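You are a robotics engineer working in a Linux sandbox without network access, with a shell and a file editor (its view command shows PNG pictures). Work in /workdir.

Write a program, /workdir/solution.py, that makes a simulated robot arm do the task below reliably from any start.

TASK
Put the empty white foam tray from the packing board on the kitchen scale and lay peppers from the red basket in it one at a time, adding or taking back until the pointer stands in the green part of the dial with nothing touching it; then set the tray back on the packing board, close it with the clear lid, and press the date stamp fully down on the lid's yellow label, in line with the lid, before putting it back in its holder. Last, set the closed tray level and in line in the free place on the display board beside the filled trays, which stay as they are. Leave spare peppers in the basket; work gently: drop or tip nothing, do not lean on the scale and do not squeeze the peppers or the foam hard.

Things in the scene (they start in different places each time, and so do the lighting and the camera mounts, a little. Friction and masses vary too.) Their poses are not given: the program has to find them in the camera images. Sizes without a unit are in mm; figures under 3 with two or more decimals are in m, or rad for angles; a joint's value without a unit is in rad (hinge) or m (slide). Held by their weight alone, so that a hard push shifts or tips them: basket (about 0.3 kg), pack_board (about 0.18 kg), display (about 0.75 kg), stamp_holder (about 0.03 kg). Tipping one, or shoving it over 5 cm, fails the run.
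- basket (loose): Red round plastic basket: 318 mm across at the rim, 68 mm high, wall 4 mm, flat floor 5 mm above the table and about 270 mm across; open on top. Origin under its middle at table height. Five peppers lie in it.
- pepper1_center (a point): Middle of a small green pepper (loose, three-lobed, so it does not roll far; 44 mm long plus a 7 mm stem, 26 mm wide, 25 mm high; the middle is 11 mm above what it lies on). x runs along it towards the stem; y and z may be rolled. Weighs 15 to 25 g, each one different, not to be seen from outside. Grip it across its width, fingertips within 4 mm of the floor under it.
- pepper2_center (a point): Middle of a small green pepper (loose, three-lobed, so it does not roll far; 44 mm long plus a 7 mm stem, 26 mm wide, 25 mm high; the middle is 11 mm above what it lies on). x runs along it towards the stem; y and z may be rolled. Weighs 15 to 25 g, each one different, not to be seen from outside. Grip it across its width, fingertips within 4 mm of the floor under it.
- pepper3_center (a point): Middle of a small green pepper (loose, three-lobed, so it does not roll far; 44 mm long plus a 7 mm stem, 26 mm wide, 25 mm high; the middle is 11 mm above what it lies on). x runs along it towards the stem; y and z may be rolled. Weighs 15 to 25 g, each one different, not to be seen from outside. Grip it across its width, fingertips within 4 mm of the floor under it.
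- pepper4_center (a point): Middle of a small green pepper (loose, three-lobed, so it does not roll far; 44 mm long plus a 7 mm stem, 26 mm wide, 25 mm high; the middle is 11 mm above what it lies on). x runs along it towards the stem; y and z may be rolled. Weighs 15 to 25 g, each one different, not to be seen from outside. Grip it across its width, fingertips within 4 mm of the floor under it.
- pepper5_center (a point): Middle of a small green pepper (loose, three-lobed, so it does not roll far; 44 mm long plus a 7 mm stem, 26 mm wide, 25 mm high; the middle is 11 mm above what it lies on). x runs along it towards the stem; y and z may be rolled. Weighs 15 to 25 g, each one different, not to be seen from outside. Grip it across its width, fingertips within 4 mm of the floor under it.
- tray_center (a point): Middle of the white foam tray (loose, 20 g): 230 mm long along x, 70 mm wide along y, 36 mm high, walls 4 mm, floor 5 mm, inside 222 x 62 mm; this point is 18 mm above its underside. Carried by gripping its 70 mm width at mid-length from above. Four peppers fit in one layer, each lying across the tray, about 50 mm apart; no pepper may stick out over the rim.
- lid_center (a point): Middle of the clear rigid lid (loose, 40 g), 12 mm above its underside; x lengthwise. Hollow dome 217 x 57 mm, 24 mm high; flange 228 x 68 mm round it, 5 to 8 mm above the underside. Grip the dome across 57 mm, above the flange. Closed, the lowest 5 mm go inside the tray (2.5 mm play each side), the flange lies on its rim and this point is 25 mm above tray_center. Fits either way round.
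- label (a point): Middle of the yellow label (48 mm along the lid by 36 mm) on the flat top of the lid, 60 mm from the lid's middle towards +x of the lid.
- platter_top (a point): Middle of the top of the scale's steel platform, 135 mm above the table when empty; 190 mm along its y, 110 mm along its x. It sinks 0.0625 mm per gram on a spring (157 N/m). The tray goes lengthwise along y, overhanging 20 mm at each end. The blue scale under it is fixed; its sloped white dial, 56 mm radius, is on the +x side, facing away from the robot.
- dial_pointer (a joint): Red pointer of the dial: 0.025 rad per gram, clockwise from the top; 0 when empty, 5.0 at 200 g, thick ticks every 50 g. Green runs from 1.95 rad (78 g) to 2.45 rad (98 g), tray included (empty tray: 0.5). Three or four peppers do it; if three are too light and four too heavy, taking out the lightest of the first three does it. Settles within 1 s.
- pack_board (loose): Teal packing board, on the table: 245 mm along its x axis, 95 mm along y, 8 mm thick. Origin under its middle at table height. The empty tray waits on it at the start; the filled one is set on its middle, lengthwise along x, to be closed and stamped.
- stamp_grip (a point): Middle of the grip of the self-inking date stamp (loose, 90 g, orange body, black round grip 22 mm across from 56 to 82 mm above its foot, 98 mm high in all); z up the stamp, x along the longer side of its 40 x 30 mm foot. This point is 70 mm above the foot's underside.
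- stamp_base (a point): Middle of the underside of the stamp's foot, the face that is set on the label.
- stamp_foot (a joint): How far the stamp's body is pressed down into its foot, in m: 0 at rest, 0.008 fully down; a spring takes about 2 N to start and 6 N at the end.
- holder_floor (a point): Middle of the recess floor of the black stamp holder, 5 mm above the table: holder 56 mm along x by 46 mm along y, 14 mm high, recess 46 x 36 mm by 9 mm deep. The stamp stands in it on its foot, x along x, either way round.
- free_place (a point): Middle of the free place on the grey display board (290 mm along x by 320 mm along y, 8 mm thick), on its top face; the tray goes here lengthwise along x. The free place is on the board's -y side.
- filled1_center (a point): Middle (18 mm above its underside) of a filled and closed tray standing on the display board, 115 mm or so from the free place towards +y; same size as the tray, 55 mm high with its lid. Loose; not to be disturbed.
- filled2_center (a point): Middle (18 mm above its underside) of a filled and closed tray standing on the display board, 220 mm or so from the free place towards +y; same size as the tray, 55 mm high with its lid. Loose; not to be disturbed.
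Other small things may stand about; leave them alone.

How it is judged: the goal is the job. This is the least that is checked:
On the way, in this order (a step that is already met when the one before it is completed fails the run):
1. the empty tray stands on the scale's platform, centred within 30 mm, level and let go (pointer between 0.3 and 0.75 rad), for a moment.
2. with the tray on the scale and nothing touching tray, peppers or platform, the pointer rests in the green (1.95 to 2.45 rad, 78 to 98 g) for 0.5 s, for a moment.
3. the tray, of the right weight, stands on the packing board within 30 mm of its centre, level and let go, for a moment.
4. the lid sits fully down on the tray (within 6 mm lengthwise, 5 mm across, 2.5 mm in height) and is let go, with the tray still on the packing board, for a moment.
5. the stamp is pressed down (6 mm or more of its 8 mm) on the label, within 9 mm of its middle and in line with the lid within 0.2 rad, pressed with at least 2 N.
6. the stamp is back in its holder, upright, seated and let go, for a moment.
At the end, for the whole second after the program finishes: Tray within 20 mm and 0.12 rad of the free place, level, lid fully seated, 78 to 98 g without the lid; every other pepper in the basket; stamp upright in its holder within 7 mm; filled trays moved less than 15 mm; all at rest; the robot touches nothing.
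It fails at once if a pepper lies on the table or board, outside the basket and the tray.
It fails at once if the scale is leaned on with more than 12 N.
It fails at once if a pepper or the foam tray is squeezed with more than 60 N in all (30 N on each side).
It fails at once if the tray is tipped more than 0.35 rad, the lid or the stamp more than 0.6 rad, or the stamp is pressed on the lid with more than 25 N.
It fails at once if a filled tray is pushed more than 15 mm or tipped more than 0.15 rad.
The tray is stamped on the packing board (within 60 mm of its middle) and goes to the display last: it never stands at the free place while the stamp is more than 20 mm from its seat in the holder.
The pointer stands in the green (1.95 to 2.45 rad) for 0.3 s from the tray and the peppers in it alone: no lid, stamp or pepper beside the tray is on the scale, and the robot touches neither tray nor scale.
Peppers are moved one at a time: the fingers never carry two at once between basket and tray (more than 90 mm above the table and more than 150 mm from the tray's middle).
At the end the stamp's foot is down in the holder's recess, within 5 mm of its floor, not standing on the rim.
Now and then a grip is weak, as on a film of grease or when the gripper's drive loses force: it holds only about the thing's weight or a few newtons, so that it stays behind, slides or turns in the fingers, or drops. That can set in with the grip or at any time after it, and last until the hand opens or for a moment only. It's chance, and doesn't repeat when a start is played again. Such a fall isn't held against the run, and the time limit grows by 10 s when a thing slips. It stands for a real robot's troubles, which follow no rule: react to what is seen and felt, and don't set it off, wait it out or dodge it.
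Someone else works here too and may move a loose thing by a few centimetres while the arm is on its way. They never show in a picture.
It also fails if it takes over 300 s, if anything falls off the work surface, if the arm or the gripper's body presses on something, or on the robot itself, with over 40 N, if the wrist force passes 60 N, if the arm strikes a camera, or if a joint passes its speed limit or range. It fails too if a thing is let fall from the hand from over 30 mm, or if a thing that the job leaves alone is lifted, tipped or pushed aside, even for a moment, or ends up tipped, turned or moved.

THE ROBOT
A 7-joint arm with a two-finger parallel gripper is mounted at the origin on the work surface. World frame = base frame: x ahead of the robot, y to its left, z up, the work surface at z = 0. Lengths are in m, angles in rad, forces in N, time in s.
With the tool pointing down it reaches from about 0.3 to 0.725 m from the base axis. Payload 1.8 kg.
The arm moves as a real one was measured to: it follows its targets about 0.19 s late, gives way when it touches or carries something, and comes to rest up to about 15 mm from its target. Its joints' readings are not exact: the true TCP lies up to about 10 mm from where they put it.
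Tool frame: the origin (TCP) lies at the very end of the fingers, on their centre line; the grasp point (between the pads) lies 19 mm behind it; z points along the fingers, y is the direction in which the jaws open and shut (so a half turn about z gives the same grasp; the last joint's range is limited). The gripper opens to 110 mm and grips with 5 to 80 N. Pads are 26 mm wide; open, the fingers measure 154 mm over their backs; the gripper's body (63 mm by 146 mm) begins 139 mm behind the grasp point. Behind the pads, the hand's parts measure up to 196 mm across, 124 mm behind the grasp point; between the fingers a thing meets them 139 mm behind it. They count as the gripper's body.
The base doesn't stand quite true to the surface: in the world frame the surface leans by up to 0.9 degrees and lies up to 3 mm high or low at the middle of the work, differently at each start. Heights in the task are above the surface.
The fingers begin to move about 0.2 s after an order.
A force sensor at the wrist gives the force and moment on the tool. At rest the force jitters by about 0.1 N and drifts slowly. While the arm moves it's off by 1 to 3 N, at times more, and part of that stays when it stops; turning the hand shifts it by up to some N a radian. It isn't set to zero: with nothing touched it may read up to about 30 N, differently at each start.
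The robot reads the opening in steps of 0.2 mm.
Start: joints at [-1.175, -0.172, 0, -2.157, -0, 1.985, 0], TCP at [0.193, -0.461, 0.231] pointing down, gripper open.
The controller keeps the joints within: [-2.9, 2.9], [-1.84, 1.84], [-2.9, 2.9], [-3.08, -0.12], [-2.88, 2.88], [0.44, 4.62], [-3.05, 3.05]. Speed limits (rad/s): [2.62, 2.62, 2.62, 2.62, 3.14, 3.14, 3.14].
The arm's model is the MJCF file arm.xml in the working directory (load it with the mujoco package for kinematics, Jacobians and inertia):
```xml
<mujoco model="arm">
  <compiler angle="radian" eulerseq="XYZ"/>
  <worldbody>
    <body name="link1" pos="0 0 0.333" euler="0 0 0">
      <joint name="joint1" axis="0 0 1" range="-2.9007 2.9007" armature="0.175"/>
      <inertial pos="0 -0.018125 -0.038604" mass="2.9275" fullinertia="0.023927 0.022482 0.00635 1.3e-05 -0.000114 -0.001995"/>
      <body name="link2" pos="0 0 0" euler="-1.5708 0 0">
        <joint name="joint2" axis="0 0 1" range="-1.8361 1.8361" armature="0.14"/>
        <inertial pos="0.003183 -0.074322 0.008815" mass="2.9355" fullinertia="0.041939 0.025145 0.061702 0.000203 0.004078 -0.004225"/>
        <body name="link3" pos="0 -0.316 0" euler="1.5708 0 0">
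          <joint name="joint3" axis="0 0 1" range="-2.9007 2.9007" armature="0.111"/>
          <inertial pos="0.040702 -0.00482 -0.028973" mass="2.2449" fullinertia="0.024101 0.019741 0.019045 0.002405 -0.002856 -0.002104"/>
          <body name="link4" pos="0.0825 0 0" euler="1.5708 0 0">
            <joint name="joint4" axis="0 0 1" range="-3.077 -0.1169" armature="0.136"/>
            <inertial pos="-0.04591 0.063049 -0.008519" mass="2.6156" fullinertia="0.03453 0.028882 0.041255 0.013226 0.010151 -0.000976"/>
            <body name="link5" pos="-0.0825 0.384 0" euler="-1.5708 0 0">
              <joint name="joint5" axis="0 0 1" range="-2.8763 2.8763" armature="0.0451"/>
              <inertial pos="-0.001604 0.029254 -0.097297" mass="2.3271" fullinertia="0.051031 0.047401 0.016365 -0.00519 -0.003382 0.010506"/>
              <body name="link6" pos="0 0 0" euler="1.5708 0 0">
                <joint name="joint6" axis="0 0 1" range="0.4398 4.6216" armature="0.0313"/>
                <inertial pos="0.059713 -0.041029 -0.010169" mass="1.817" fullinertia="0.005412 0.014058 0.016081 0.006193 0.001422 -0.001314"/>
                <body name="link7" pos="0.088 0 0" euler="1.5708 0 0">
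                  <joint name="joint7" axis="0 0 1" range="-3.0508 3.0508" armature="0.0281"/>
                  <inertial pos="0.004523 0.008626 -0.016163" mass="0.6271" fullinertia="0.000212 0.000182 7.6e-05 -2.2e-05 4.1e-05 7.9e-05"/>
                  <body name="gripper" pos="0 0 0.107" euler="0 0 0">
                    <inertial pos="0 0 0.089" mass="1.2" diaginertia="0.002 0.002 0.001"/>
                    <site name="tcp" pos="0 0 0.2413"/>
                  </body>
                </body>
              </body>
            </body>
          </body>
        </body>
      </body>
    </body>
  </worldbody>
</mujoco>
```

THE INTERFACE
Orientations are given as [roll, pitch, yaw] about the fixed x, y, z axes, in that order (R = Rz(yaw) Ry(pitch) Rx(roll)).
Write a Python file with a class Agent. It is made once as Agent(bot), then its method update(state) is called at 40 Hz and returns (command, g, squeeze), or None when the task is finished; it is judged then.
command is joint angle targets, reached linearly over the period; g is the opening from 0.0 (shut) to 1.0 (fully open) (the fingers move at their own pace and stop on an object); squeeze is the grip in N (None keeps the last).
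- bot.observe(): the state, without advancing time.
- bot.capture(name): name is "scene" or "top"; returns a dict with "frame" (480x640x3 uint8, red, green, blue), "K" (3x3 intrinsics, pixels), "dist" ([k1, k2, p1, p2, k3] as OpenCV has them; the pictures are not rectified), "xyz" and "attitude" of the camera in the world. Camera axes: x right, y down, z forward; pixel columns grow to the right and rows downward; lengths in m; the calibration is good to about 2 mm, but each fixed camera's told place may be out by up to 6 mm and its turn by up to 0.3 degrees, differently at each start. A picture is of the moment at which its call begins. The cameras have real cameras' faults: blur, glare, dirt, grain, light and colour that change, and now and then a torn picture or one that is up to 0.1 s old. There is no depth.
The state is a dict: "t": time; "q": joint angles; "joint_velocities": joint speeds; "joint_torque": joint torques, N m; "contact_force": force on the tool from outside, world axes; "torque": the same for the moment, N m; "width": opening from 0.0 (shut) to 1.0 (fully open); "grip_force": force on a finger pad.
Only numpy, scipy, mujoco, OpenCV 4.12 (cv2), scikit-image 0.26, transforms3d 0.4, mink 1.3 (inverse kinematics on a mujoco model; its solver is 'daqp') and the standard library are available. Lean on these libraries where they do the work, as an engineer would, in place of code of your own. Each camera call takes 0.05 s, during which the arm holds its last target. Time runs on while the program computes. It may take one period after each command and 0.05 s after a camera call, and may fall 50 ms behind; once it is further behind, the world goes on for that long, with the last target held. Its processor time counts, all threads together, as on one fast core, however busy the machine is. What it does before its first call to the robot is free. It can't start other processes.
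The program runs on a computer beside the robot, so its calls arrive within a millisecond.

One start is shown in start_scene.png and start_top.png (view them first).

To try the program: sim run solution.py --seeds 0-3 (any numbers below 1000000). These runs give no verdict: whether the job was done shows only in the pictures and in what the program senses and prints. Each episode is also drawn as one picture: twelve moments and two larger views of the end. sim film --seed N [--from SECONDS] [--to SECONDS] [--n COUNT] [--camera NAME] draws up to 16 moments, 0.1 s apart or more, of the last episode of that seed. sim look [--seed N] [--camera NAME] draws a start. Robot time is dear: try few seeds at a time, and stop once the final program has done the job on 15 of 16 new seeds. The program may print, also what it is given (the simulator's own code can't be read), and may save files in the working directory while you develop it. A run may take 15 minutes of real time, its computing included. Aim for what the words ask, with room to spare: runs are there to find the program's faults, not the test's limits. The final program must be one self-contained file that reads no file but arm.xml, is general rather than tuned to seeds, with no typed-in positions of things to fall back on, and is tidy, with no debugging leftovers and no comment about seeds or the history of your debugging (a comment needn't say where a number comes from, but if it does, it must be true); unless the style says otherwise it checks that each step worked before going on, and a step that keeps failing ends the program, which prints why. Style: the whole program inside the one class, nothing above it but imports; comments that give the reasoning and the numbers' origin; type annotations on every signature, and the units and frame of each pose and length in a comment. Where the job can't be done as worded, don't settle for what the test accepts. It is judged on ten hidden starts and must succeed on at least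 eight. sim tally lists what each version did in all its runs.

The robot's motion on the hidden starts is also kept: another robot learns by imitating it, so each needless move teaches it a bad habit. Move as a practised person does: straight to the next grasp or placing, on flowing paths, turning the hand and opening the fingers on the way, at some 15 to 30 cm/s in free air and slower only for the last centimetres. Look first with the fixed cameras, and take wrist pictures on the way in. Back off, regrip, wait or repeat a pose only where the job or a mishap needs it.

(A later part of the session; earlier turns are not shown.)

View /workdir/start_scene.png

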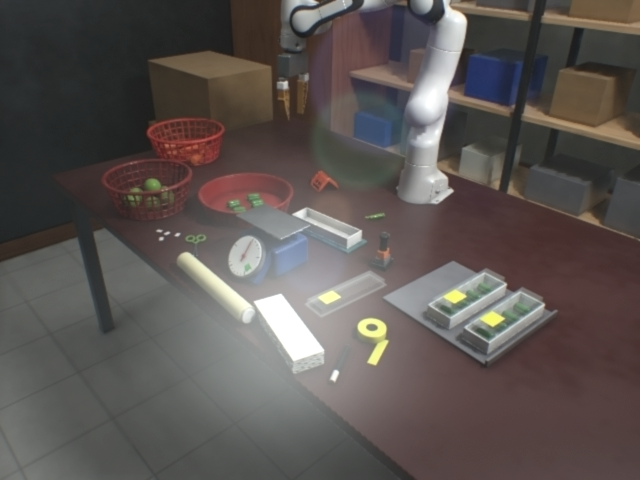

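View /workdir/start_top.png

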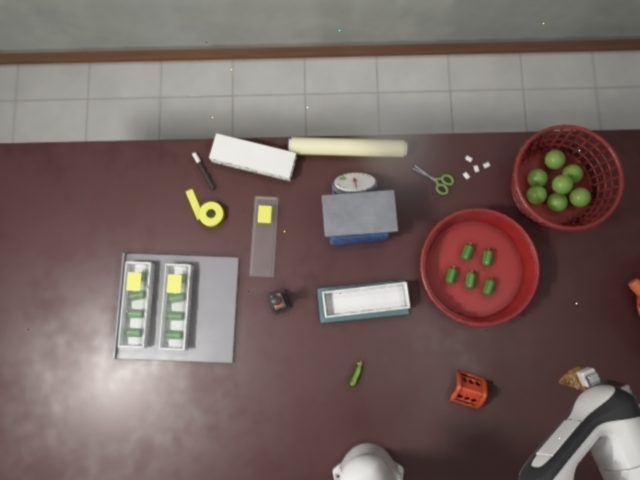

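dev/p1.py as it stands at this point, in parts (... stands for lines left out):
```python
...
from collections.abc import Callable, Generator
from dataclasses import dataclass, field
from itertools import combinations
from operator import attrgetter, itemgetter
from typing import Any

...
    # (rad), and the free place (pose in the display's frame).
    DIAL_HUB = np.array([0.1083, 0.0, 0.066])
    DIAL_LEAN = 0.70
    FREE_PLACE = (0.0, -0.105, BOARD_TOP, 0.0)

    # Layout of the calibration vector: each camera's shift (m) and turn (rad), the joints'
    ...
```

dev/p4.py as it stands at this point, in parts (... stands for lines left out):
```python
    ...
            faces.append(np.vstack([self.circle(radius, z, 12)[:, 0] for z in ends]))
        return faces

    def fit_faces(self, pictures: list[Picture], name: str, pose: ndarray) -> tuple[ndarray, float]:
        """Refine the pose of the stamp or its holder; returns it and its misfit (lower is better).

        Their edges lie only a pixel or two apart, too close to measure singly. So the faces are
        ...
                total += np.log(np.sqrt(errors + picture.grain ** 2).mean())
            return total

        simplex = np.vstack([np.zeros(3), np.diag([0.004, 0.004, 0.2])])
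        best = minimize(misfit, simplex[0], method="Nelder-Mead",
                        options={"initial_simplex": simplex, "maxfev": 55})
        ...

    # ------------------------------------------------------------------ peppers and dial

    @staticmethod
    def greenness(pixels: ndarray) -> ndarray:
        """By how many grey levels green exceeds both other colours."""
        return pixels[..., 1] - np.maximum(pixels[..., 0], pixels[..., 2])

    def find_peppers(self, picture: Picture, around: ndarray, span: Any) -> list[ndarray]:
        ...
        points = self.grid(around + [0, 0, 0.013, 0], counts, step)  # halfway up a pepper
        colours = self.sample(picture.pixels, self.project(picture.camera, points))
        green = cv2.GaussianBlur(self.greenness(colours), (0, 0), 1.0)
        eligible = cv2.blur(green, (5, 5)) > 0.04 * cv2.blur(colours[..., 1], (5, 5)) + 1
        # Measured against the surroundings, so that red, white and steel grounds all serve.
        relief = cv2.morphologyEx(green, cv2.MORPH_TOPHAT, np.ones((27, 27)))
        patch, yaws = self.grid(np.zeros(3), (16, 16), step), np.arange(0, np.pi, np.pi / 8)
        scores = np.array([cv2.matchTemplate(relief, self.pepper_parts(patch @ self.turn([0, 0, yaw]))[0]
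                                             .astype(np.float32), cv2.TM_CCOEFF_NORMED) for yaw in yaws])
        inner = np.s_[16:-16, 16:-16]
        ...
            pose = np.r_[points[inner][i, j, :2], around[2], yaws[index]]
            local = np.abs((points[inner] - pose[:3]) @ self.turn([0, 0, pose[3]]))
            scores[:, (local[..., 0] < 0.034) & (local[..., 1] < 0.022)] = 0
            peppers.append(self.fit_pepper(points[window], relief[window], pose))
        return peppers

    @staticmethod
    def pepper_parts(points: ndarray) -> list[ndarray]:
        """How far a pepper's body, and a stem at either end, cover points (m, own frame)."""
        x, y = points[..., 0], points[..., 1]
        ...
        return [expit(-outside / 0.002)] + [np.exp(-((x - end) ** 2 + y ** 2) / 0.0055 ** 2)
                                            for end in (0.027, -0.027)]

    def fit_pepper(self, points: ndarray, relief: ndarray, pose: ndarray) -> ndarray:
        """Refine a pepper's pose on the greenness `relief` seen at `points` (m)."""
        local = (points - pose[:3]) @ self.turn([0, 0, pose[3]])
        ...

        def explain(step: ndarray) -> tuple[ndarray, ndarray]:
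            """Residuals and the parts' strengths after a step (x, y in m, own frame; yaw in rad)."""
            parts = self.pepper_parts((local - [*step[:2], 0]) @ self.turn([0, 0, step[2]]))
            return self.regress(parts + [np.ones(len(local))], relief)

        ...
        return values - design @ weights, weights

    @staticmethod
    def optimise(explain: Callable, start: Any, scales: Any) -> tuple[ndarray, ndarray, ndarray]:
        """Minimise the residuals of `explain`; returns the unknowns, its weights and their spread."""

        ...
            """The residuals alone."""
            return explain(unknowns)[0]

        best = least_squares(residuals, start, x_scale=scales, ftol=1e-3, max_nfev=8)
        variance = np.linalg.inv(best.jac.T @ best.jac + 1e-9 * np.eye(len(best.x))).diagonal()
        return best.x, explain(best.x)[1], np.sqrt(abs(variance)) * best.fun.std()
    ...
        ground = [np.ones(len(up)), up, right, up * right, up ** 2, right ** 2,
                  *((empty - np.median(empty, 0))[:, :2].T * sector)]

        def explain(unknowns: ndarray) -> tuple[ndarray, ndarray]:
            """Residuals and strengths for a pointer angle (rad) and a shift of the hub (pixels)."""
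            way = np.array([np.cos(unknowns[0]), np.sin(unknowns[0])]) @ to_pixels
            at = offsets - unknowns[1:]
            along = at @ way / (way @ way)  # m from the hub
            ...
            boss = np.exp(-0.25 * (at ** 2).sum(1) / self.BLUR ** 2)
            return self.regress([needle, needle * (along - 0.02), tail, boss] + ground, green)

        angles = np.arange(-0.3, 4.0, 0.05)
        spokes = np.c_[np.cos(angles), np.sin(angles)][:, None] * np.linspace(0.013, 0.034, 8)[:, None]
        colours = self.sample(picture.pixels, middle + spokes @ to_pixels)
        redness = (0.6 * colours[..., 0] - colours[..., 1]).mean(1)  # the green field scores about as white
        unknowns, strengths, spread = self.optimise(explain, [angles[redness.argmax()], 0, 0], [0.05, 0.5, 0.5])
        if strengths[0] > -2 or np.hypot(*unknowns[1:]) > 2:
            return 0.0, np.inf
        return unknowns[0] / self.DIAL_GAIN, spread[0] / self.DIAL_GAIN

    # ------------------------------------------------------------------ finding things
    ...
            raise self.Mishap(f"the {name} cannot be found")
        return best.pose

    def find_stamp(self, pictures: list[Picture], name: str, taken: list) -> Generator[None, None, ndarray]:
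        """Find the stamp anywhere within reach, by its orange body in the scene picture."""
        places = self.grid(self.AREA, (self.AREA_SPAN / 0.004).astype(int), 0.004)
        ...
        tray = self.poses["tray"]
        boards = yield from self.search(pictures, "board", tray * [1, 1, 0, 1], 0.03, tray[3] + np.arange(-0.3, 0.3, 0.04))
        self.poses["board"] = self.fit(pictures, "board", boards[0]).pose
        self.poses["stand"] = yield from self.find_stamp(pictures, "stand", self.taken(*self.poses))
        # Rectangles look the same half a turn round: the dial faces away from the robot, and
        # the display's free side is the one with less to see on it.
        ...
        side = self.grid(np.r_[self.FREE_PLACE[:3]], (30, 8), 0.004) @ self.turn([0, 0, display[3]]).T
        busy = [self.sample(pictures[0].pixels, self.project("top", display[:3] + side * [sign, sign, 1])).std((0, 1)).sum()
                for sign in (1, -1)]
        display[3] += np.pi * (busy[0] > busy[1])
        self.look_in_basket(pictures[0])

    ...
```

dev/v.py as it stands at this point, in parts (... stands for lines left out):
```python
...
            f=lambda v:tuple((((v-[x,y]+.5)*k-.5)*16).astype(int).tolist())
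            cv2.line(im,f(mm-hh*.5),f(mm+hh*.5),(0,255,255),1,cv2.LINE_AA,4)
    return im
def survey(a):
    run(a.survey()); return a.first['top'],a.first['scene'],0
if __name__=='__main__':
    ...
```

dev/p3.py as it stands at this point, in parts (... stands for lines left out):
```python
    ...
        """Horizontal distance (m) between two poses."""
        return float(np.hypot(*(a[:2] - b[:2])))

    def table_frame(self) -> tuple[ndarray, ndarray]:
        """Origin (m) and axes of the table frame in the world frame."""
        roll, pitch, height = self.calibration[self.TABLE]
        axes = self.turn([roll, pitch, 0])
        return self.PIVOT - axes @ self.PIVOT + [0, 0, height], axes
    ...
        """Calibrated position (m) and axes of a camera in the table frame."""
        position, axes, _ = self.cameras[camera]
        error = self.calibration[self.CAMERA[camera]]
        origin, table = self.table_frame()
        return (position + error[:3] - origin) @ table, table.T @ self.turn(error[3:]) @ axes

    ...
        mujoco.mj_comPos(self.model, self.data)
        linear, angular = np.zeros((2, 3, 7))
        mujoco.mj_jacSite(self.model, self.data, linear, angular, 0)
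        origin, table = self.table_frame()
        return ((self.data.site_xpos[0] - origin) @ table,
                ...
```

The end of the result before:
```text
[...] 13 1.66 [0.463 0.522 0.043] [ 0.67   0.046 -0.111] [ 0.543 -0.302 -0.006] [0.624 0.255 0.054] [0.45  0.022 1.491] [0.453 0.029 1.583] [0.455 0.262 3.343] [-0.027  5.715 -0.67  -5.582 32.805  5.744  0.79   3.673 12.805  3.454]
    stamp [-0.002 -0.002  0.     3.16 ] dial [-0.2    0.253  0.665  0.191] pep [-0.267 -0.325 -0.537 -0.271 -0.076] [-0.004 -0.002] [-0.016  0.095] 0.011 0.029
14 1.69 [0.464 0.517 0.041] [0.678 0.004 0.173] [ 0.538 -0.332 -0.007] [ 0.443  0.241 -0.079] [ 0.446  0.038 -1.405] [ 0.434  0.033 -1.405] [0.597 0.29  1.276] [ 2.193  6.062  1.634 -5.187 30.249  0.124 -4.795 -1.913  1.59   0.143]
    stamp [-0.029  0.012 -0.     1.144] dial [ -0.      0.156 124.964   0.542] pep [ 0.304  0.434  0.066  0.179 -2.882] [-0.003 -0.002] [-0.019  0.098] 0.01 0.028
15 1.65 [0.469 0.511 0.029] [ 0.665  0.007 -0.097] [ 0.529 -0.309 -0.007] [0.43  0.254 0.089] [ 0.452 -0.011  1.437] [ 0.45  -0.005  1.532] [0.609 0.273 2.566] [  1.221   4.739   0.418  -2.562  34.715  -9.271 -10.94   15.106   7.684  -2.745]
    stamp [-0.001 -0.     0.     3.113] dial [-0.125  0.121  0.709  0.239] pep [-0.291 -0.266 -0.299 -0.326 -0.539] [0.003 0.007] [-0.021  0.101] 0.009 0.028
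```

```bash
cd /workdir/dev; export OMP_NUM_THREADS=1; cat > pp.py <<'E'
from v import *
I=[];M=[]
for s in range(16):
    a=V(load(s)); top,sc,_=survey(a)
    for p in a.spares:
        p[3]=a.nearest(p[3],0); g=a.grid(np.zeros(3),(45,25),.001)@a.turn([0,0,p[3]]).T+p[:3]+[0,0,.013]
        c=a.sample(top.pixels,a.project('top',g))[::-1]; c=c/c[...,0].max()*230; M.append(c); I.append(cv2.resize(c,None,fx=2,fy=2))
M=np.mean(M,0); I.append(cv2.resize(M,None,fx=2,fy=2))
for x in(M[...,0],M[...,1],M[...,2],V.greenness(M)): I.append(cv2.resize(np.dstack([(x-x.min())/np.ptp(x)*255]*3),None,fx=2,fy=2))
save('/tmp/a.png',tile(I,15)); print(np.c_[np.arange(45,-46,-1),M[:,25]][::3])
E
python pp.py
```

View /tmp/a.png

```text
[[ 45.    216.08  113.331 112.948]
 [ 42.    215.744 112.834 112.561]
 [ 39.    213.336 112.04  111.165]
 [ 36.    208.153 111.204 108.482]
 [ 33.    199.431 111.521 104.509]
 [ 30.    189.207 116.098 102.313]
 [ 27.    177.84  125.933 102.585]
 [ 24.    158.65  132.619  97.775]
 [ 21.    141.576 143.024  95.714]
 [ 18.    137.988 163.979 105.078]
 [ 15.    138.397 182.479 114.639]
 [ 12.    136.162 191.421 118.118]
 [  9.    133.854 194.768 118.719]
 [  6.    132.43  195.648 118.514]
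 [  3.    132.209 196.143 118.564]
 [  0.    132.417 196.339 118.732]
 [ -3.    132.842 196.413 118.995]
 [ -6.    133.439 196.106 119.133]
 [ -9.    135.101 195.375 119.523]
 [-12.    139.364 193.869 120.623]
 [-15.    143.125 185.598 117.865]
 [-18.    139.932 162.181 104.078]
 [-21.    139.188 133.758  89.074]
 [-24.    148.486 112.497  82.777]
 [-27.    166.721 103.661  86.977]
 [-30.    186.156 103.823  96.08 ]
 [-33.    199.295 105.363 102.616]
 [-36.    206.324 106.653 106.068]
 [-39.    210.685 108.262 108.359]
 [-42.    213.739 110.347 110.546]
 [-45.    214.611 111.487 111.388]]
```

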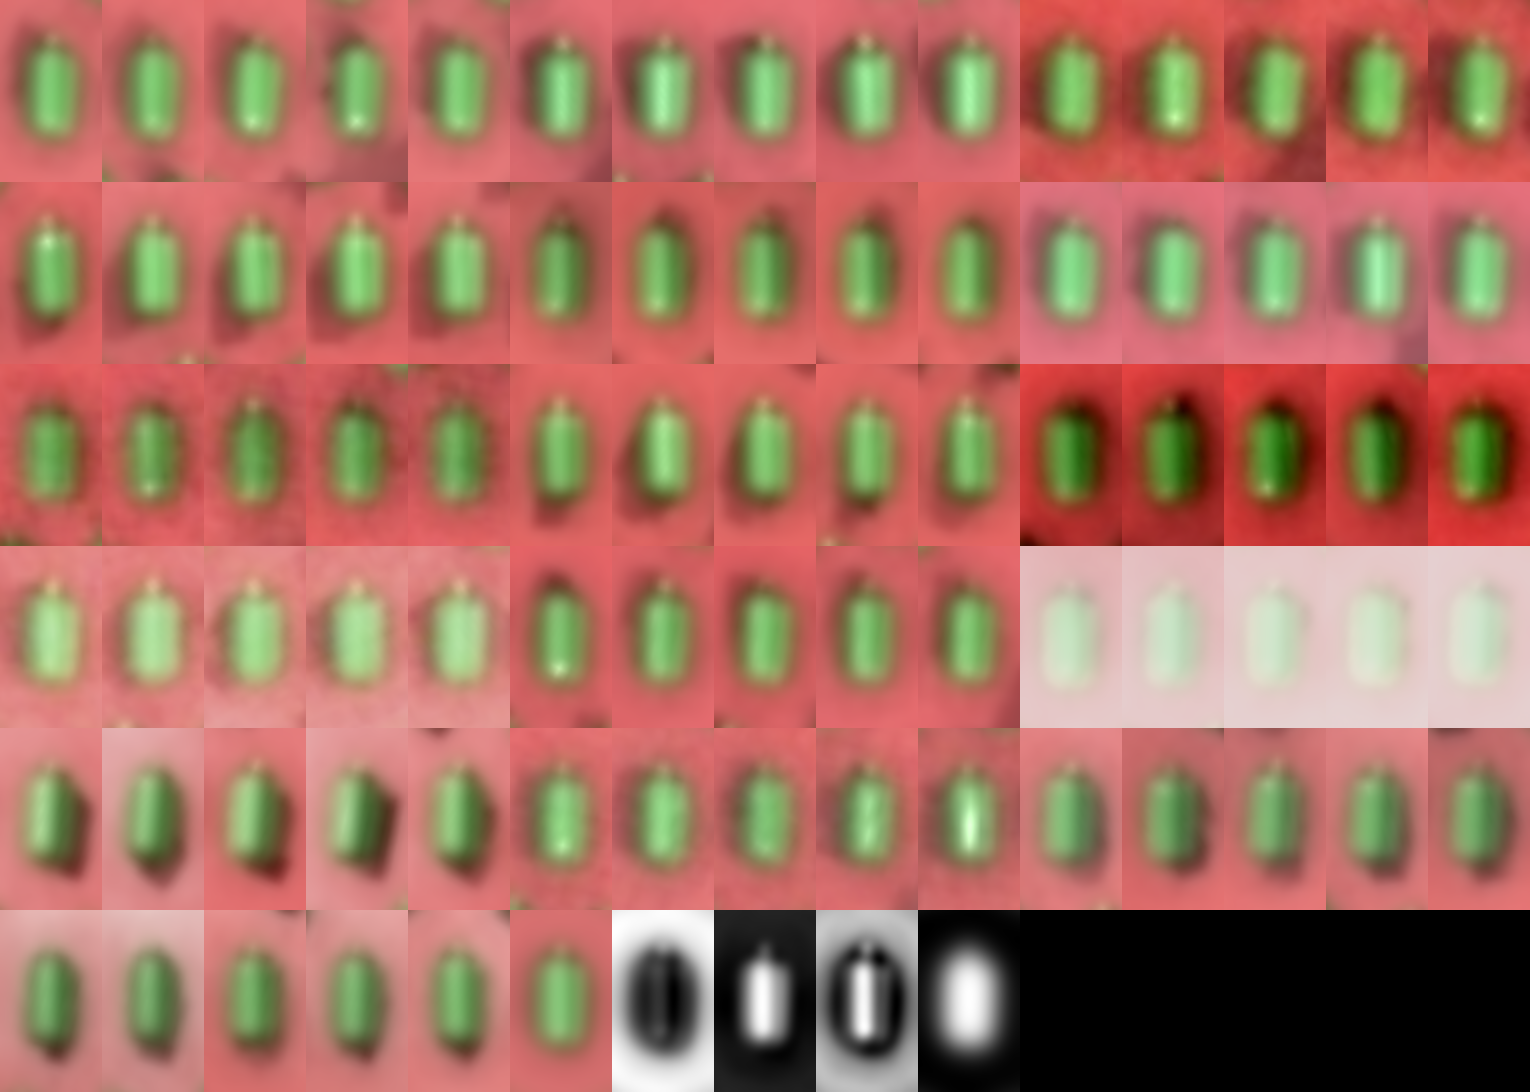

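```bash
cd /workdir/dev; export OMP_NUM_THREADS=1
cat > ed.py <<'E'
def rep(fn,*pairs):
    s=open(fn).read()
    for a,b in zip(pairs[::2],pairs[1::2]):
        if isinstance(a,tuple):
            i=s.index(a[0]); j=s.index(a[1],i) if a[1] else len(s); s=s[:i]+b+s[j:]
        else:
            assert s.count(a)==1,(s.count(a),a); s=s.replace(a,b)
    open(fn,'w').write(s)
E
python - <<'E'
from ed import rep
rep('p1.py','-0.105, BOARD','-0.110, BOARD')
rep('p4.py',
'''        """By how many grey levels green exceeds both other colours."""
        return pixels[..., 1] - np.maximum(pixels[..., 0], pixels[..., 2])''',
'''        """How far green exceeds both other colours, as a share of the brightness (-1 to 1)."""
        green, other = pixels[..., 1], np.maximum(pixels[..., 0], pixels[..., 2])
        return (green - other) / (green + other + 10)''',
'cv2.blur(green, (5, 5)) > 0.04 * cv2.blur(colours[..., 1], (5, 5)) + 1','cv2.blur(green, (5, 5)) > 0.02',
'self.pepper_parts(patch @ self.turn([0, 0, yaw]))[0]','self.pepper_cover(patch @ self.turn([0, 0, yaw]))',
'''            peppers.append(self.fit_pepper(points[window], relief[window], pose))
''','''            peppers.append(self.face_stem(picture, self.fit_pepper(points[window], relief[window], pose)))
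''',
('    def pepper_parts','    def fit_pepper'),'''    def pepper_cover(points: ndarray) -> ndarray:
        """How far (0 to 1) a pepper covers points (m, own frame) in a picture from above."""
        # A rectangle of 44 x 26 mm, its corners rounded by 9 mm, blurred as the camera does.
        beyond = np.maximum(abs(points[..., :2]) - [0.013, 0.004], 0)
        return expit((0.009 - np.linalg.norm(beyond, axis=-1)) / 0.0025)

    def face_stem(self, picture: Picture, pose: ndarray) -> ndarray:
        """A pepper's pose turned so that it points to the end with the stem, a thin bright line."""
        local = np.array([[[(end * x, y + side, 0.011) for side in (-0.006, 0, 0.006)]
                           for x in (0.026, 0.028) for y in (-0.002, 0, 0.002)] for end in (1, -1)])
        points = local.reshape(-1, 3, 3) @ self.turn([0, 0, pose[3]]).T + pose[:3]
        ridge = self.sample(picture.pixels, self.project(picture.camera, points))[..., 1] @ [-1, 2, -1]
        return pose + [0, 0, 0, np.pi * ridge.reshape(2, -1).max(1).argmax()]

''',
('            parts = self.pepper_parts((local','    @staticmethod\n    def regress'),'''            cover = self.pepper_cover((local - [*step[:2], 0]) @ self.turn([0, 0, step[2]]))
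            return self.regress([cover, np.ones(len(local))], relief)

        step, _, _ = self.optimise(explain, [0.003, 0.003, 0.2])
        return self.compose(pose, np.insert(step, 2, 0))

''',
'explain: Callable, start: Any, scales','explain: Callable, scales','residuals, start, x_scale','residuals, np.zeros(len(scales)), x_scale',
('        angles = np.arange(-0.3','        if strengths[0]'),'''        unknowns, strengths, spread = self.optimise(explain, [0.1, 1, 1])
''',
'''        def explain(unknowns: ndarray) -> tuple[ndarray, ndarray]:
            """Residuals and strengths for a pointer angle (rad) and a shift of the hub (pixels)."""
            way = np.array([np.cos(unknowns[0]), np.sin(unknowns[0])]) @ to_pixels''',
'''        angles = np.arange(-0.3, 4.0, 0.05)
        spokes = np.c_[np.cos(angles), np.sin(angles)][:, None] * np.linspace(0.013, 0.034, 8)[:, None]
        colours = self.sample(picture.pixels, middle + spokes @ to_pixels)
        rough = angles[(0.5 * colours[..., 0] - colours[..., 1]).mean(1).argmax()]  # the reddest spoke

        def explain(unknowns: ndarray) -> tuple[ndarray, ndarray]:
            """Residuals and strengths for a turn of the pointer (rad) and a shift of the hub (pixels)."""
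            way = np.array([np.cos(rough + unknowns[0]), np.sin(rough + unknowns[0])]) @ to_pixels''',
'strengths[0] > -2 or','strengths[0] > -0.04 * np.median(green) or',
'return unknowns[0] / self','return (rough + unknowns[0]) / self',
'''name: str, pose: ndarray) -> tuple[ndarray, float]:
        """Refine the pose of the stamp or its holder; returns it and its misfit (lower is better).''',
'''name: str, pose: ndarray) -> ndarray:
        """The pose of the stamp or its holder, given its place to within a centimetre.''',
('        simplex = np.vstack','    # -------'),'''        starts = sorted(np.outer(np.arange(-4, 4), [0, 0, np.pi / 8]), key=misfit)
        simplex = np.vstack([np.zeros(3), np.diag([0.004, 0.004, 0.2])])
        # Length and width differ little, so the best start is also tried a quarter turn round.
        tries = [minimize(misfit, start, method="Nelder-Mead",
                          options={"initial_simplex": start + simplex, "maxfev": 45})
                 for start in (starts[0], starts[0] + [0, 0, np.pi / 2])]
        return pose + np.insert(min(tries, key=attrgetter("fun")).x, 2, 0)

''',
('    def find_stamp','    def survey'),'''    def find_stamp(self, pictures: list[Picture], name: str, around: ndarray, span: Any, taken: Any = ()) -> ndarray:
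        """Find the stamp within `span` (m) of a pose, by its orange body in the last picture."""
        places = self.grid(around, (np.broadcast_to(span, 2) / 0.003).astype(int), 0.003)
        body = self.project(pictures[-1].camera, places + [0, 0, 0.041])
        red, green, blue = cv2.split(self.sample(cv2.GaussianBlur(pictures[-1].pixels, (0, 0), 3), body))
        orange = np.minimum(red - green, 2 * (green - blue)) / np.sqrt(red + 20) * self.allowed(places, taken)
        likely = orange > 0.3 * orange.max()
        orange[likely] *= ~self.hidden(pictures[-1], places[likely] + [0, 0, 0.041], name)  # so are the fingers
        peak = places[np.unravel_index(orange.argmax(), orange.shape)]
        blob = (orange > 0.7 * orange.max()) & (np.linalg.norm(places - peak, axis=2) < 0.04)
        return self.fit_faces(pictures, name, np.r_[places[blob].mean(0), 0])

''',
'yield from self.find_stamp(pictures, "stand", self.taken(*self.poses))','self.find_stamp(pictures, "stand", self.AREA, self.AREA_SPAN, self.taken(*self.poses))',
('        busy = [','        display[3] +='),'''        busy = [sum(self.sample(picture.pixels, self.project(picture.camera, display[:3] + side * [sign, sign, 1]))
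                    .std((0, 1)).sum() for picture in pictures) for sign in (1, -1)]
''')
rep('p1.py','attrgetter, itemgetter','attrgetter')
E
python v.py | grep stamp | cut -c1-140
cat > p2.py <<'E'
    def __init__(self, bot: Any) -> None:
        self.bot = bot
        self.model = mujoco.MjModel.from_xml_path("arm.xml")
        self.data = mujoco.MjData(self.model)
        self.configuration = mink.Configuration(self.model)
        self.reach_task = mink.FrameTask("tcp", "site", position_cost=1.0, orientation_cost=0.5)
        # The spare degree of freedom goes to keeping joint 3 at zero: elbow straight up.
        self.elbow_task = mink.PostureTask(self.model, cost=np.eye(7)[2])
        self.elbow_task.set_target(np.zeros(7))
        self.limits = [mink.ConfigurationLimit(self.model, min_distance_from_limits=0.08)]
        self.shapes = self.make_shapes()

        self.calibration = np.zeros(len(self.PRIOR))
        self.information = np.diag(self.PRIOR ** -2.0)  # inverse of the calibration's covariance
        self.steering = self.calibration.copy()  # the calibration, smoothed so the arm never jumps
        self.cameras: dict[str, tuple] = {}  # told position (m), axes (world frame) and intrinsics
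        self.first: dict[str, Agent.Picture] = {}  # each camera's first picture
        self.poses: dict[str, ndarray] = {}  # where things stand, or last stood
        self.spares: list[ndarray] = []  # poses of the peppers in the basket
        self.packed: list[Agent.Packed] = []  # the peppers in the tray
        self.reading = 0.0  # g, the dial's last reading
        self.closed = False  # whether the lid is on the tray
        self.stamped = False
        self.held: Agent.Held | None = None
        self.opening, self.squeeze = self.STROKE, 15.0  # m, N

        self.state = bot.observe()
        self.configuration.update(self.state["q"])
        self.clock = 0.0  # s, the strokes' time, which the arm follows DELAY late
        self.origin = self.tool_pose()  # the pose to which the strokes add up
        self.strokes: list[Agent.Stroke] = []
        self.path = deque([(self.clock, self.state["q"], np.zeros(7))], 12)  # recent (s, rad, rad/s)
        self.trim = np.zeros(7)  # rad, integrated tracking error
        self.wrenches: deque = deque(maxlen=24)  # recent force (N) and moment (N m), world axes
        self.job = self.run()

    def update(self, state: dict) -> tuple[ndarray, float, float] | None:
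        """Advance the job by one period and return the command, or None when it is over."""
        before, self.state = self.state["t"], state
        self.wrenches.append(np.r_[state["contact_force"], state["torque"]])
        try:
            next(self.job)
        except StopIteration:
            return None
        except self.Mishap as mishap:
            print(f"Giving up: {mishap}.")
            return None
        self.state = self.bot.observe()  # looking takes time
        # After a long think the strokes go on where they were, instead of jumping ahead.
        self.clock += np.clip(self.state["t"] - before, self.PERIOD, 3 * self.PERIOD)
        return self.servo(), self.opening / self.STROKE, self.squeeze

E
cat > p6.py <<'E'
    # ------------------------------------------------------------------ motion

    @staticmethod
    def progress(time: Any, span: float, ramp: float) -> Any:
        """Share done of a stroke that would take `span` at full speed, with smooth ramps (all s)."""
        since = np.array([time, time - span])
        ramping = since.clip(0, ramp)
        covered = ramping / 2 - ramp / (2 * np.pi) * np.sin(np.pi * ramping / ramp) + (since - ramp).clip(0)
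        return (covered[0] - covered[1]) / span

    def reference(self, time: float) -> ndarray:
        """The tool pose that the strokes ask for at a time (s)."""
        return self.origin + sum(stroke.step * self.progress(time - stroke.start, stroke.span, stroke.ramp)
                                 for stroke in self.strokes)

    def destination(self) -> ndarray:
        """The tool pose at which the strokes end."""
        return self.origin + sum(stroke.step for stroke in self.strokes)

    def moving(self) -> bool:
        """Whether the arm is still following a stroke."""
        return bool(self.strokes)

    def queue(self, step: Any, span: float, ramp: float = RAMP, delay: float = 0.0) -> None:
        """Add a stroke by `step` ([x, y, z, yaw]; m, rad; table frame); times in s."""
        self.strokes.append(self.Stroke(self.clock + delay, max(span, 0.01), ramp, np.array(step, float)))

    def brake(self, ramp: float = 0.25) -> None:
        """Drop the strokes and come to rest within `ramp` (s)."""
        here = self.reference(self.clock)
        step = (self.reference(self.clock + 0.001) - here) / 0.001 * ramp
        self.origin, self.strokes = here - step / 2, []
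        self.queue(step, ramp, ramp, -ramp)

    def servo(self) -> ndarray:
        """Joint targets (rad) that make the soft, sticky arm follow the strokes closely."""
        for stroke in list(self.strokes):
            if self.clock > stroke.start + stroke.span + stroke.ramp + self.DELAY:
                self.origin = self.origin + stroke.step
                self.strokes.remove(stroke)
        self.steering += 0.25 * (self.calibration - self.steering)
        origin, table = self.table_frame(self.steering)
        pose = self.reference(self.clock)
        self.reach_task.set_target(mink.SE3.from_rotation_and_translation(
            mink.SO3.from_matrix(table @ euler2mat(np.pi, 0, pose[3])), origin + table @ pose[:3]))
        for _ in range(2):
            step = mink.solve_ik(self.configuration, [self.reach_task, self.elbow_task], 1.0, "daqp",
                                 1e-5, limits=self.limits)
            self.configuration.integrate_inplace(step, 1.0)
        q = self.configuration.q - self.steering[self.JOINTS]

        _, _, jacobian = self.tool_frame(q)
        rate = (self.reference(self.clock + 0.01) - self.reference(self.clock - 0.01)) / 0.02
        speeds = np.linalg.solve(np.vstack([jacobian, np.eye(7)[2]]), [*rate[:3], 0, 0, rate[3], 0])
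        accelerations = (speeds - self.path[-1][2]) / (self.clock - self.path[-1][0])
        self.path.append((self.clock, q, speeds))
        times, angles, _ = zip(*self.path)
        error = [np.interp(self.clock - self.DELAY, times, joint) for joint in np.transpose(angles)] - self.state["q"]
        error = error.clip(-0.02, 0.02)  # rad; with the cap on the trim this bounds any push
        self.trim = (self.trim + 2.0 * self.PERIOD * error).clip(-0.015, 0.015)

        # Lead the path by the stretch that the arm's springs need to beat inertia, damping and
        # friction; only nine tenths of the friction, since too much would make the arm hunt.
        inertial = np.zeros(7)
        mujoco.mj_forward(self.model, self.data)
        mujoco.mj_mulM(self.model, self.data, inertial, accelerations)
        urge = (speeds + self.PERIOD * accelerations) / 0.01 + error / 0.002
        torque = (inertial + (self.JOINT_DAMPER + jacobian.T @ self.TOOL_DAMPER @ jacobian) @ speeds
                  + self.LOAD + 0.9 * self.FRICTION * np.tanh(urge))
        stretch = np.linalg.solve(self.JOINT_SPRING + jacobian.T @ self.TOOL_SPRING @ jacobian, torque)
        return q + stretch + 0.5 * error + self.trim

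    def skyline(self, points: ndarray) -> ndarray:
        """Height (m) of whatever stands within 15 mm of points (m), apart from the thing held."""
        margin, heights = 0.015, np.zeros(points.shape[:-1])
        closed_top = self.LID_SEAT + self.LID_HEIGHT
        # Half length, y from, y to and top (m, own frame). The scale's body and dial jut out
        # beyond its platter, and only the filled side of the display is in the way.
        blocks = {"scale": (0.075, -0.095, 0.095, self.PLATTER_TOP),
                  "tray": (0.115, -0.035, 0.035, closed_top if self.closed else self.TRAY_HEIGHT),
                  "lid": (0.114, -0.034, 0.034, self.LID_HEIGHT),
                  "stand": (0.028, -0.023, 0.023, 0.103),
                  "holder": (0.028, -0.023, 0.023, 0.014),
                  "display": (0.145, -0.045, 0.160, self.BOARD_TOP + closed_top)}
        for name, (length, low, high, top) in blocks.items():
            if name in self.poses and not (self.held and self.held.name == name):
                pose = self.poses[name]
                x, y, _ = np.moveaxis((points - pose[:3]) @ self.turn([0, 0, pose[3]]), -1, 0)
                over = (abs(x) < length + margin) & (y > low - margin) & (y < high + margin)
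                heights = np.maximum(heights, over * (pose[2] + top))
        radius = np.linalg.norm((points - self.poses["basket"][:3])[..., :2], axis=-1)
        basket = np.where(radius < 0.135 - margin, 0.030, 0.068)  # peppers, then the rim
        return np.maximum(heights, basket * (radius < 0.159 + margin))

    def travel(self, goal: ndarray, creep: float = 0.0, speed: float = CREEP) -> float:
        """Queue one flowing arc, up, across and down, to the tool pose `goal`.

        The three strokes overlap as much as the things in the way allow. The last `creep` m are
        done at `speed` (m/s); returns the time (s) from which only that slow part is left.
        """
        start = self.destination()
        end = goal + [0, 0, creep, 0]
        across = (end - start) * [1, 1, 0, 1]
        span = max(self.apart(end, start) / self.CRUISE, abs(across[3]) / self.SPIN, 0.01)
        # The underside of the fingers and of what they hold (m, upright frame at the tool).
        pad = max(self.opening, self.state["width"] * self.STROKE) / 2
        underside = np.array([(x, side * (pad + back), z) for x in (-0.013, 0.013) for side in (-1, 1)
                              for back, z in ((0, 0), (0.02, 0.03), (0.043, 0.08))])
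        if self.held:
            outline = self.outline(*self.held.size, 0)[:, 0] @ self.turn([0, 0, self.held.offset[3]]).T
            underside = np.vstack([underside, outline + self.held.offset[:3]])
        times = np.linspace(0, span + self.RAMP, 40)
        shares = self.progress(times, span, self.RAMP)
        sweep = self.apart(end, start) + 0.1 * abs(across[3])  # m, roughly, of the outermost part
        swept = np.array([underside @ self.turn([0, 0, pose[3]]).T + [*pose[:2], 0]
                          for pose in start + shares[:, None] * across])
        needed = (self.skyline(swept).clip(self.BOARD_TOP) - underside[:, 2]).max(1) + 0.014  # m of clearance
        underway = np.minimum(shares, 1 - shares) * sweep > 0.001  # more than 1 mm from both ends
        times, needed = times[underway], needed[underway]
        apex = max(start[2], end[2], needed.max(initial=-1) + 0.012)  # the extra rounds the corners

        def overlap(low: float, times: ndarray) -> tuple[float, float]:
            """Span of the climb from `low` (m) and the head start it needs for `needed` at `times` (s)."""
            climb = max((apex - low) / self.CLIMB, 0.01)
            moments = np.linspace(0, climb + self.RAMP, 30)
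            reached = np.interp(needed, low + (apex - low + 1e-6) * self.progress(moments, climb, self.RAMP), moments)
            return climb, float((reached - times).max(initial=0))

        up, head_start = overlap(start[2], times)
        down, lag = overlap(end[2], span + self.RAMP - times)  # the same, run backwards
        finish = max(head_start + span + lag, up, down + (up + self.RAMP / 2) * (apex > start[2])) + self.RAMP
        self.queue([0, 0, apex - start[2], 0], up)
        self.queue(across, span, delay=head_start)
        self.queue([0, 0, end[2] - apex, 0], down, delay=finish - down - self.RAMP)
        if creep:
            self.queue([0, 0, -creep, 0], creep / speed, 0.15, finish - 0.15)
        return self.clock + finish + self.DELAY

    def tick(self) -> Generator:
        """Let one period pass, watching for a bump or a lost grip."""
        yield
        forces = np.array(self.wrenches)[:, :3]
        # Moving alone makes the force reading swing by up to about 4 N.
        if self.moving() and np.linalg.norm(forces[-2:].mean(0) - np.median(forces, 0)) > 7:
            raise self.Mishap("the hand bumped into something")
        if self.held and self.state["width"] * self.STROKE < self.held.width - 0.009:
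            name, self.held = self.held.name, None
            raise self.Mishap(f"the {name} slipped from the fingers")

    def pause(self, duration: float) -> Generator:
        """Let `duration` (s) pass."""
        until = self.state["t"] + duration
        while self.state["t"] < until:
            yield from self.tick()

    def arrive(self, within: float = 0.0) -> Generator:
        """Wait until the strokes are done, or the tool is `within` m of their end."""
        while self.moving() and np.linalg.norm((self.destination() - self.reference(self.clock))[:3]) >= within:
            yield from self.tick()

    def feel(self, depth: float) -> tuple[ndarray, ndarray]:
        pass

    def touch_down(self, goal: ndarray, above: float = 0.005) -> Generator[None, None, tuple[float, ndarray]]:
        """Go to the tool pose `goal`, feeling for support from `above` m over it.

        Returns how far (m) above the goal the support was met, and the wrist's force and moment
        readings from just before (N, N m; world axes).
        """
        below = 0.006  # m
        slow = self.travel(goal - [0, 0, below, 0], above + below)
        while self.clock < slow + 0.08:
            yield from self.tick()
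        free = np.mean(list(self.wrenches)[-4:], 0)
        while self.moving():
            yield
            if min(self.wrenches[-1][2] - 0.6, self.wrenches[-2][2]) - free[2] > 1.0:  # N, thrice the jitter
                break
        height = self.tool_pose()[2]
        self.origin, self.strokes = np.r_[goal[:2], height, goal[3]], []
        return height - goal[2], free

E
python - <<'E'
from ed import rep
rep('p6.py',('    def feel','    def touch_down'),'')
rep('p3.py','''    def table_frame(self) -> tuple[ndarray, ndarray]:''','''    def table_frame(self, calibration: ndarray) -> tuple[ndarray, ndarray]:''','height = self.calibration[self.TABLE]','height = calibration[self.TABLE]')
s=open('p3.py').read().replace('self.table_frame()','self.table_frame(self.calibration)'); open('p3.py','w').write(s)
open('p1.py','a').write('''    @dataclass(eq=False)
    class Stroke:
        """A straight move. Strokes that overlap in time add up to a flowing path."""

        start: float  # s
        span: float  # s that it would take at full speed
        ramp: float  # s to gather and to lose that speed
        step: ndarray  # [x, y, z, yaw] (m, rad; table frame)

    @dataclass
    class Held:
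        """The thing between the fingers."""

        name: str
        offset: ndarray  # its pose in the upright frame at the tool
        size: tuple[float, float]  # its length and width (m)
        width: float  # m, the jaws' opening on it

    @dataclass(eq=False)
    class Packed:
        """A pepper in the tray."""

        place: ndarray  # its pose in the tray's frame
        grams: float | None = None  # None until the dial has shown it

''')
E
```

```text
    stamp [-0.42  -0.543  0.     1.374] dial [-0.27   0.265  0.536  0.181] pep [-0.652 -0.571 -0.411  2.366 -0.437] [-0.006  0.004] [-0.006 
    stamp [ 0.002 -0.004  0.    -0.019] dial [0.548 0.321 0.197 0.178] pep [0.437 0.387 0.306 0.705 0.392] [0.006 0.001] [-0.015  0.109] 0.0
    stamp [-0.003 -0.001  0.     0.028] dial [-0.303  0.229  0.913  0.17 ] pep [-0.365 -0.29  -0.638 -0.6   -0.669] [-0.006  0.007] [0.003 0
    stamp [-0.404 -0.558  0.     2.158] dial [0.222 0.134 0.137 0.324] pep [-0.043  0.331 -0.01   0.094 -0.102] [0.003 0.001] [-0.02   0.096
    stamp [-0.233 -0.506 -0.     0.037] dial [0.104 0.25  0.484 0.225] pep [-0.383  2.677 -0.617 -0.506 -0.6  ] [-0.006  0.004] [-0.022  0.0
    stamp [ 0.001 -0.002  0.    -0.004] dial [-0.01   0.205  0.677  0.183] pep [-0.46  -0.471 -0.481 -0.072 -0.374] [0.    0.001] [0.003 0.1
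    stamp [-0.433 -0.522  0.     0.897] dial [-0.497  0.248  0.521  0.213] pep [ 0.052  0.01  -0.139 -0.211 -0.191] [-0.007  0.001] [-0.003 
    stamp [-0.007 -0.003  0.    -0.032] dial [0.063 0.112 0.759 0.219] pep [-0.036 -0.513 -0.392 -0.129 -0.251] [ 0.    -0.002] [-0.021  0.1
    stamp [-0.211 -0.526  0.    -0.595] dial [-0.314  0.223  0.637  0.194] pep [ 0.316  0.274  0.168 -2.963  0.201] [0.    0.004] [-0.006  0
    stamp [-0.006 -0.002 -0.    -0.024] dial [0.056 0.134 0.991 0.233] pep [0.031 0.458 0.513 0.432 0.363] [-0.003  0.013] [-0.005  0.097] 0
    stamp [-0.001 -0.004  0.    -0.054] dial [-0.313  0.253  0.82   0.193] pep [ 2.698 -0.179 -0.136 -0.154 -0.205] [0.006 0.004] [-0.021  0
    stamp [-0.222 -0.495 -0.    -0.464] dial [-0.152  0.17   1.009  0.245] pep [-0.482 -0.52  -0.692 -0.348 -0.505] [0.    0.004] [-0.003  0
    stamp [-0.233 -0.519  0.    -0.25 ] dial [ 0.442  0.156 -0.719  0.181] pep [-0.323 -0.386 -0.521 -0.629 -0.214] [-0.003  0.004] [-0.013 
    stamp [-0.002 -0.003  0.     0.002] dial [-0.194  0.253  0.665  0.191] pep [-0.309 -0.521 -0.265 -0.08  -0.258] [-0.004 -0.002] [-0.016 
    stamp [-0.025  0.015 -0.     2.251] dial [0.132 0.151 0.      inf] pep [0.32  0.463 0.096 0.296 0.212] [-0.003 -0.002] [-0.019  0.098] 0
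    stamp [-0.397 -0.543  0.     2.002] dial [-0.125  0.121  0.709  0.239] pep [-0.288 -0.528 -0.284 -0.305 -0.234] [0.003 0.007] [-0.021  0
```

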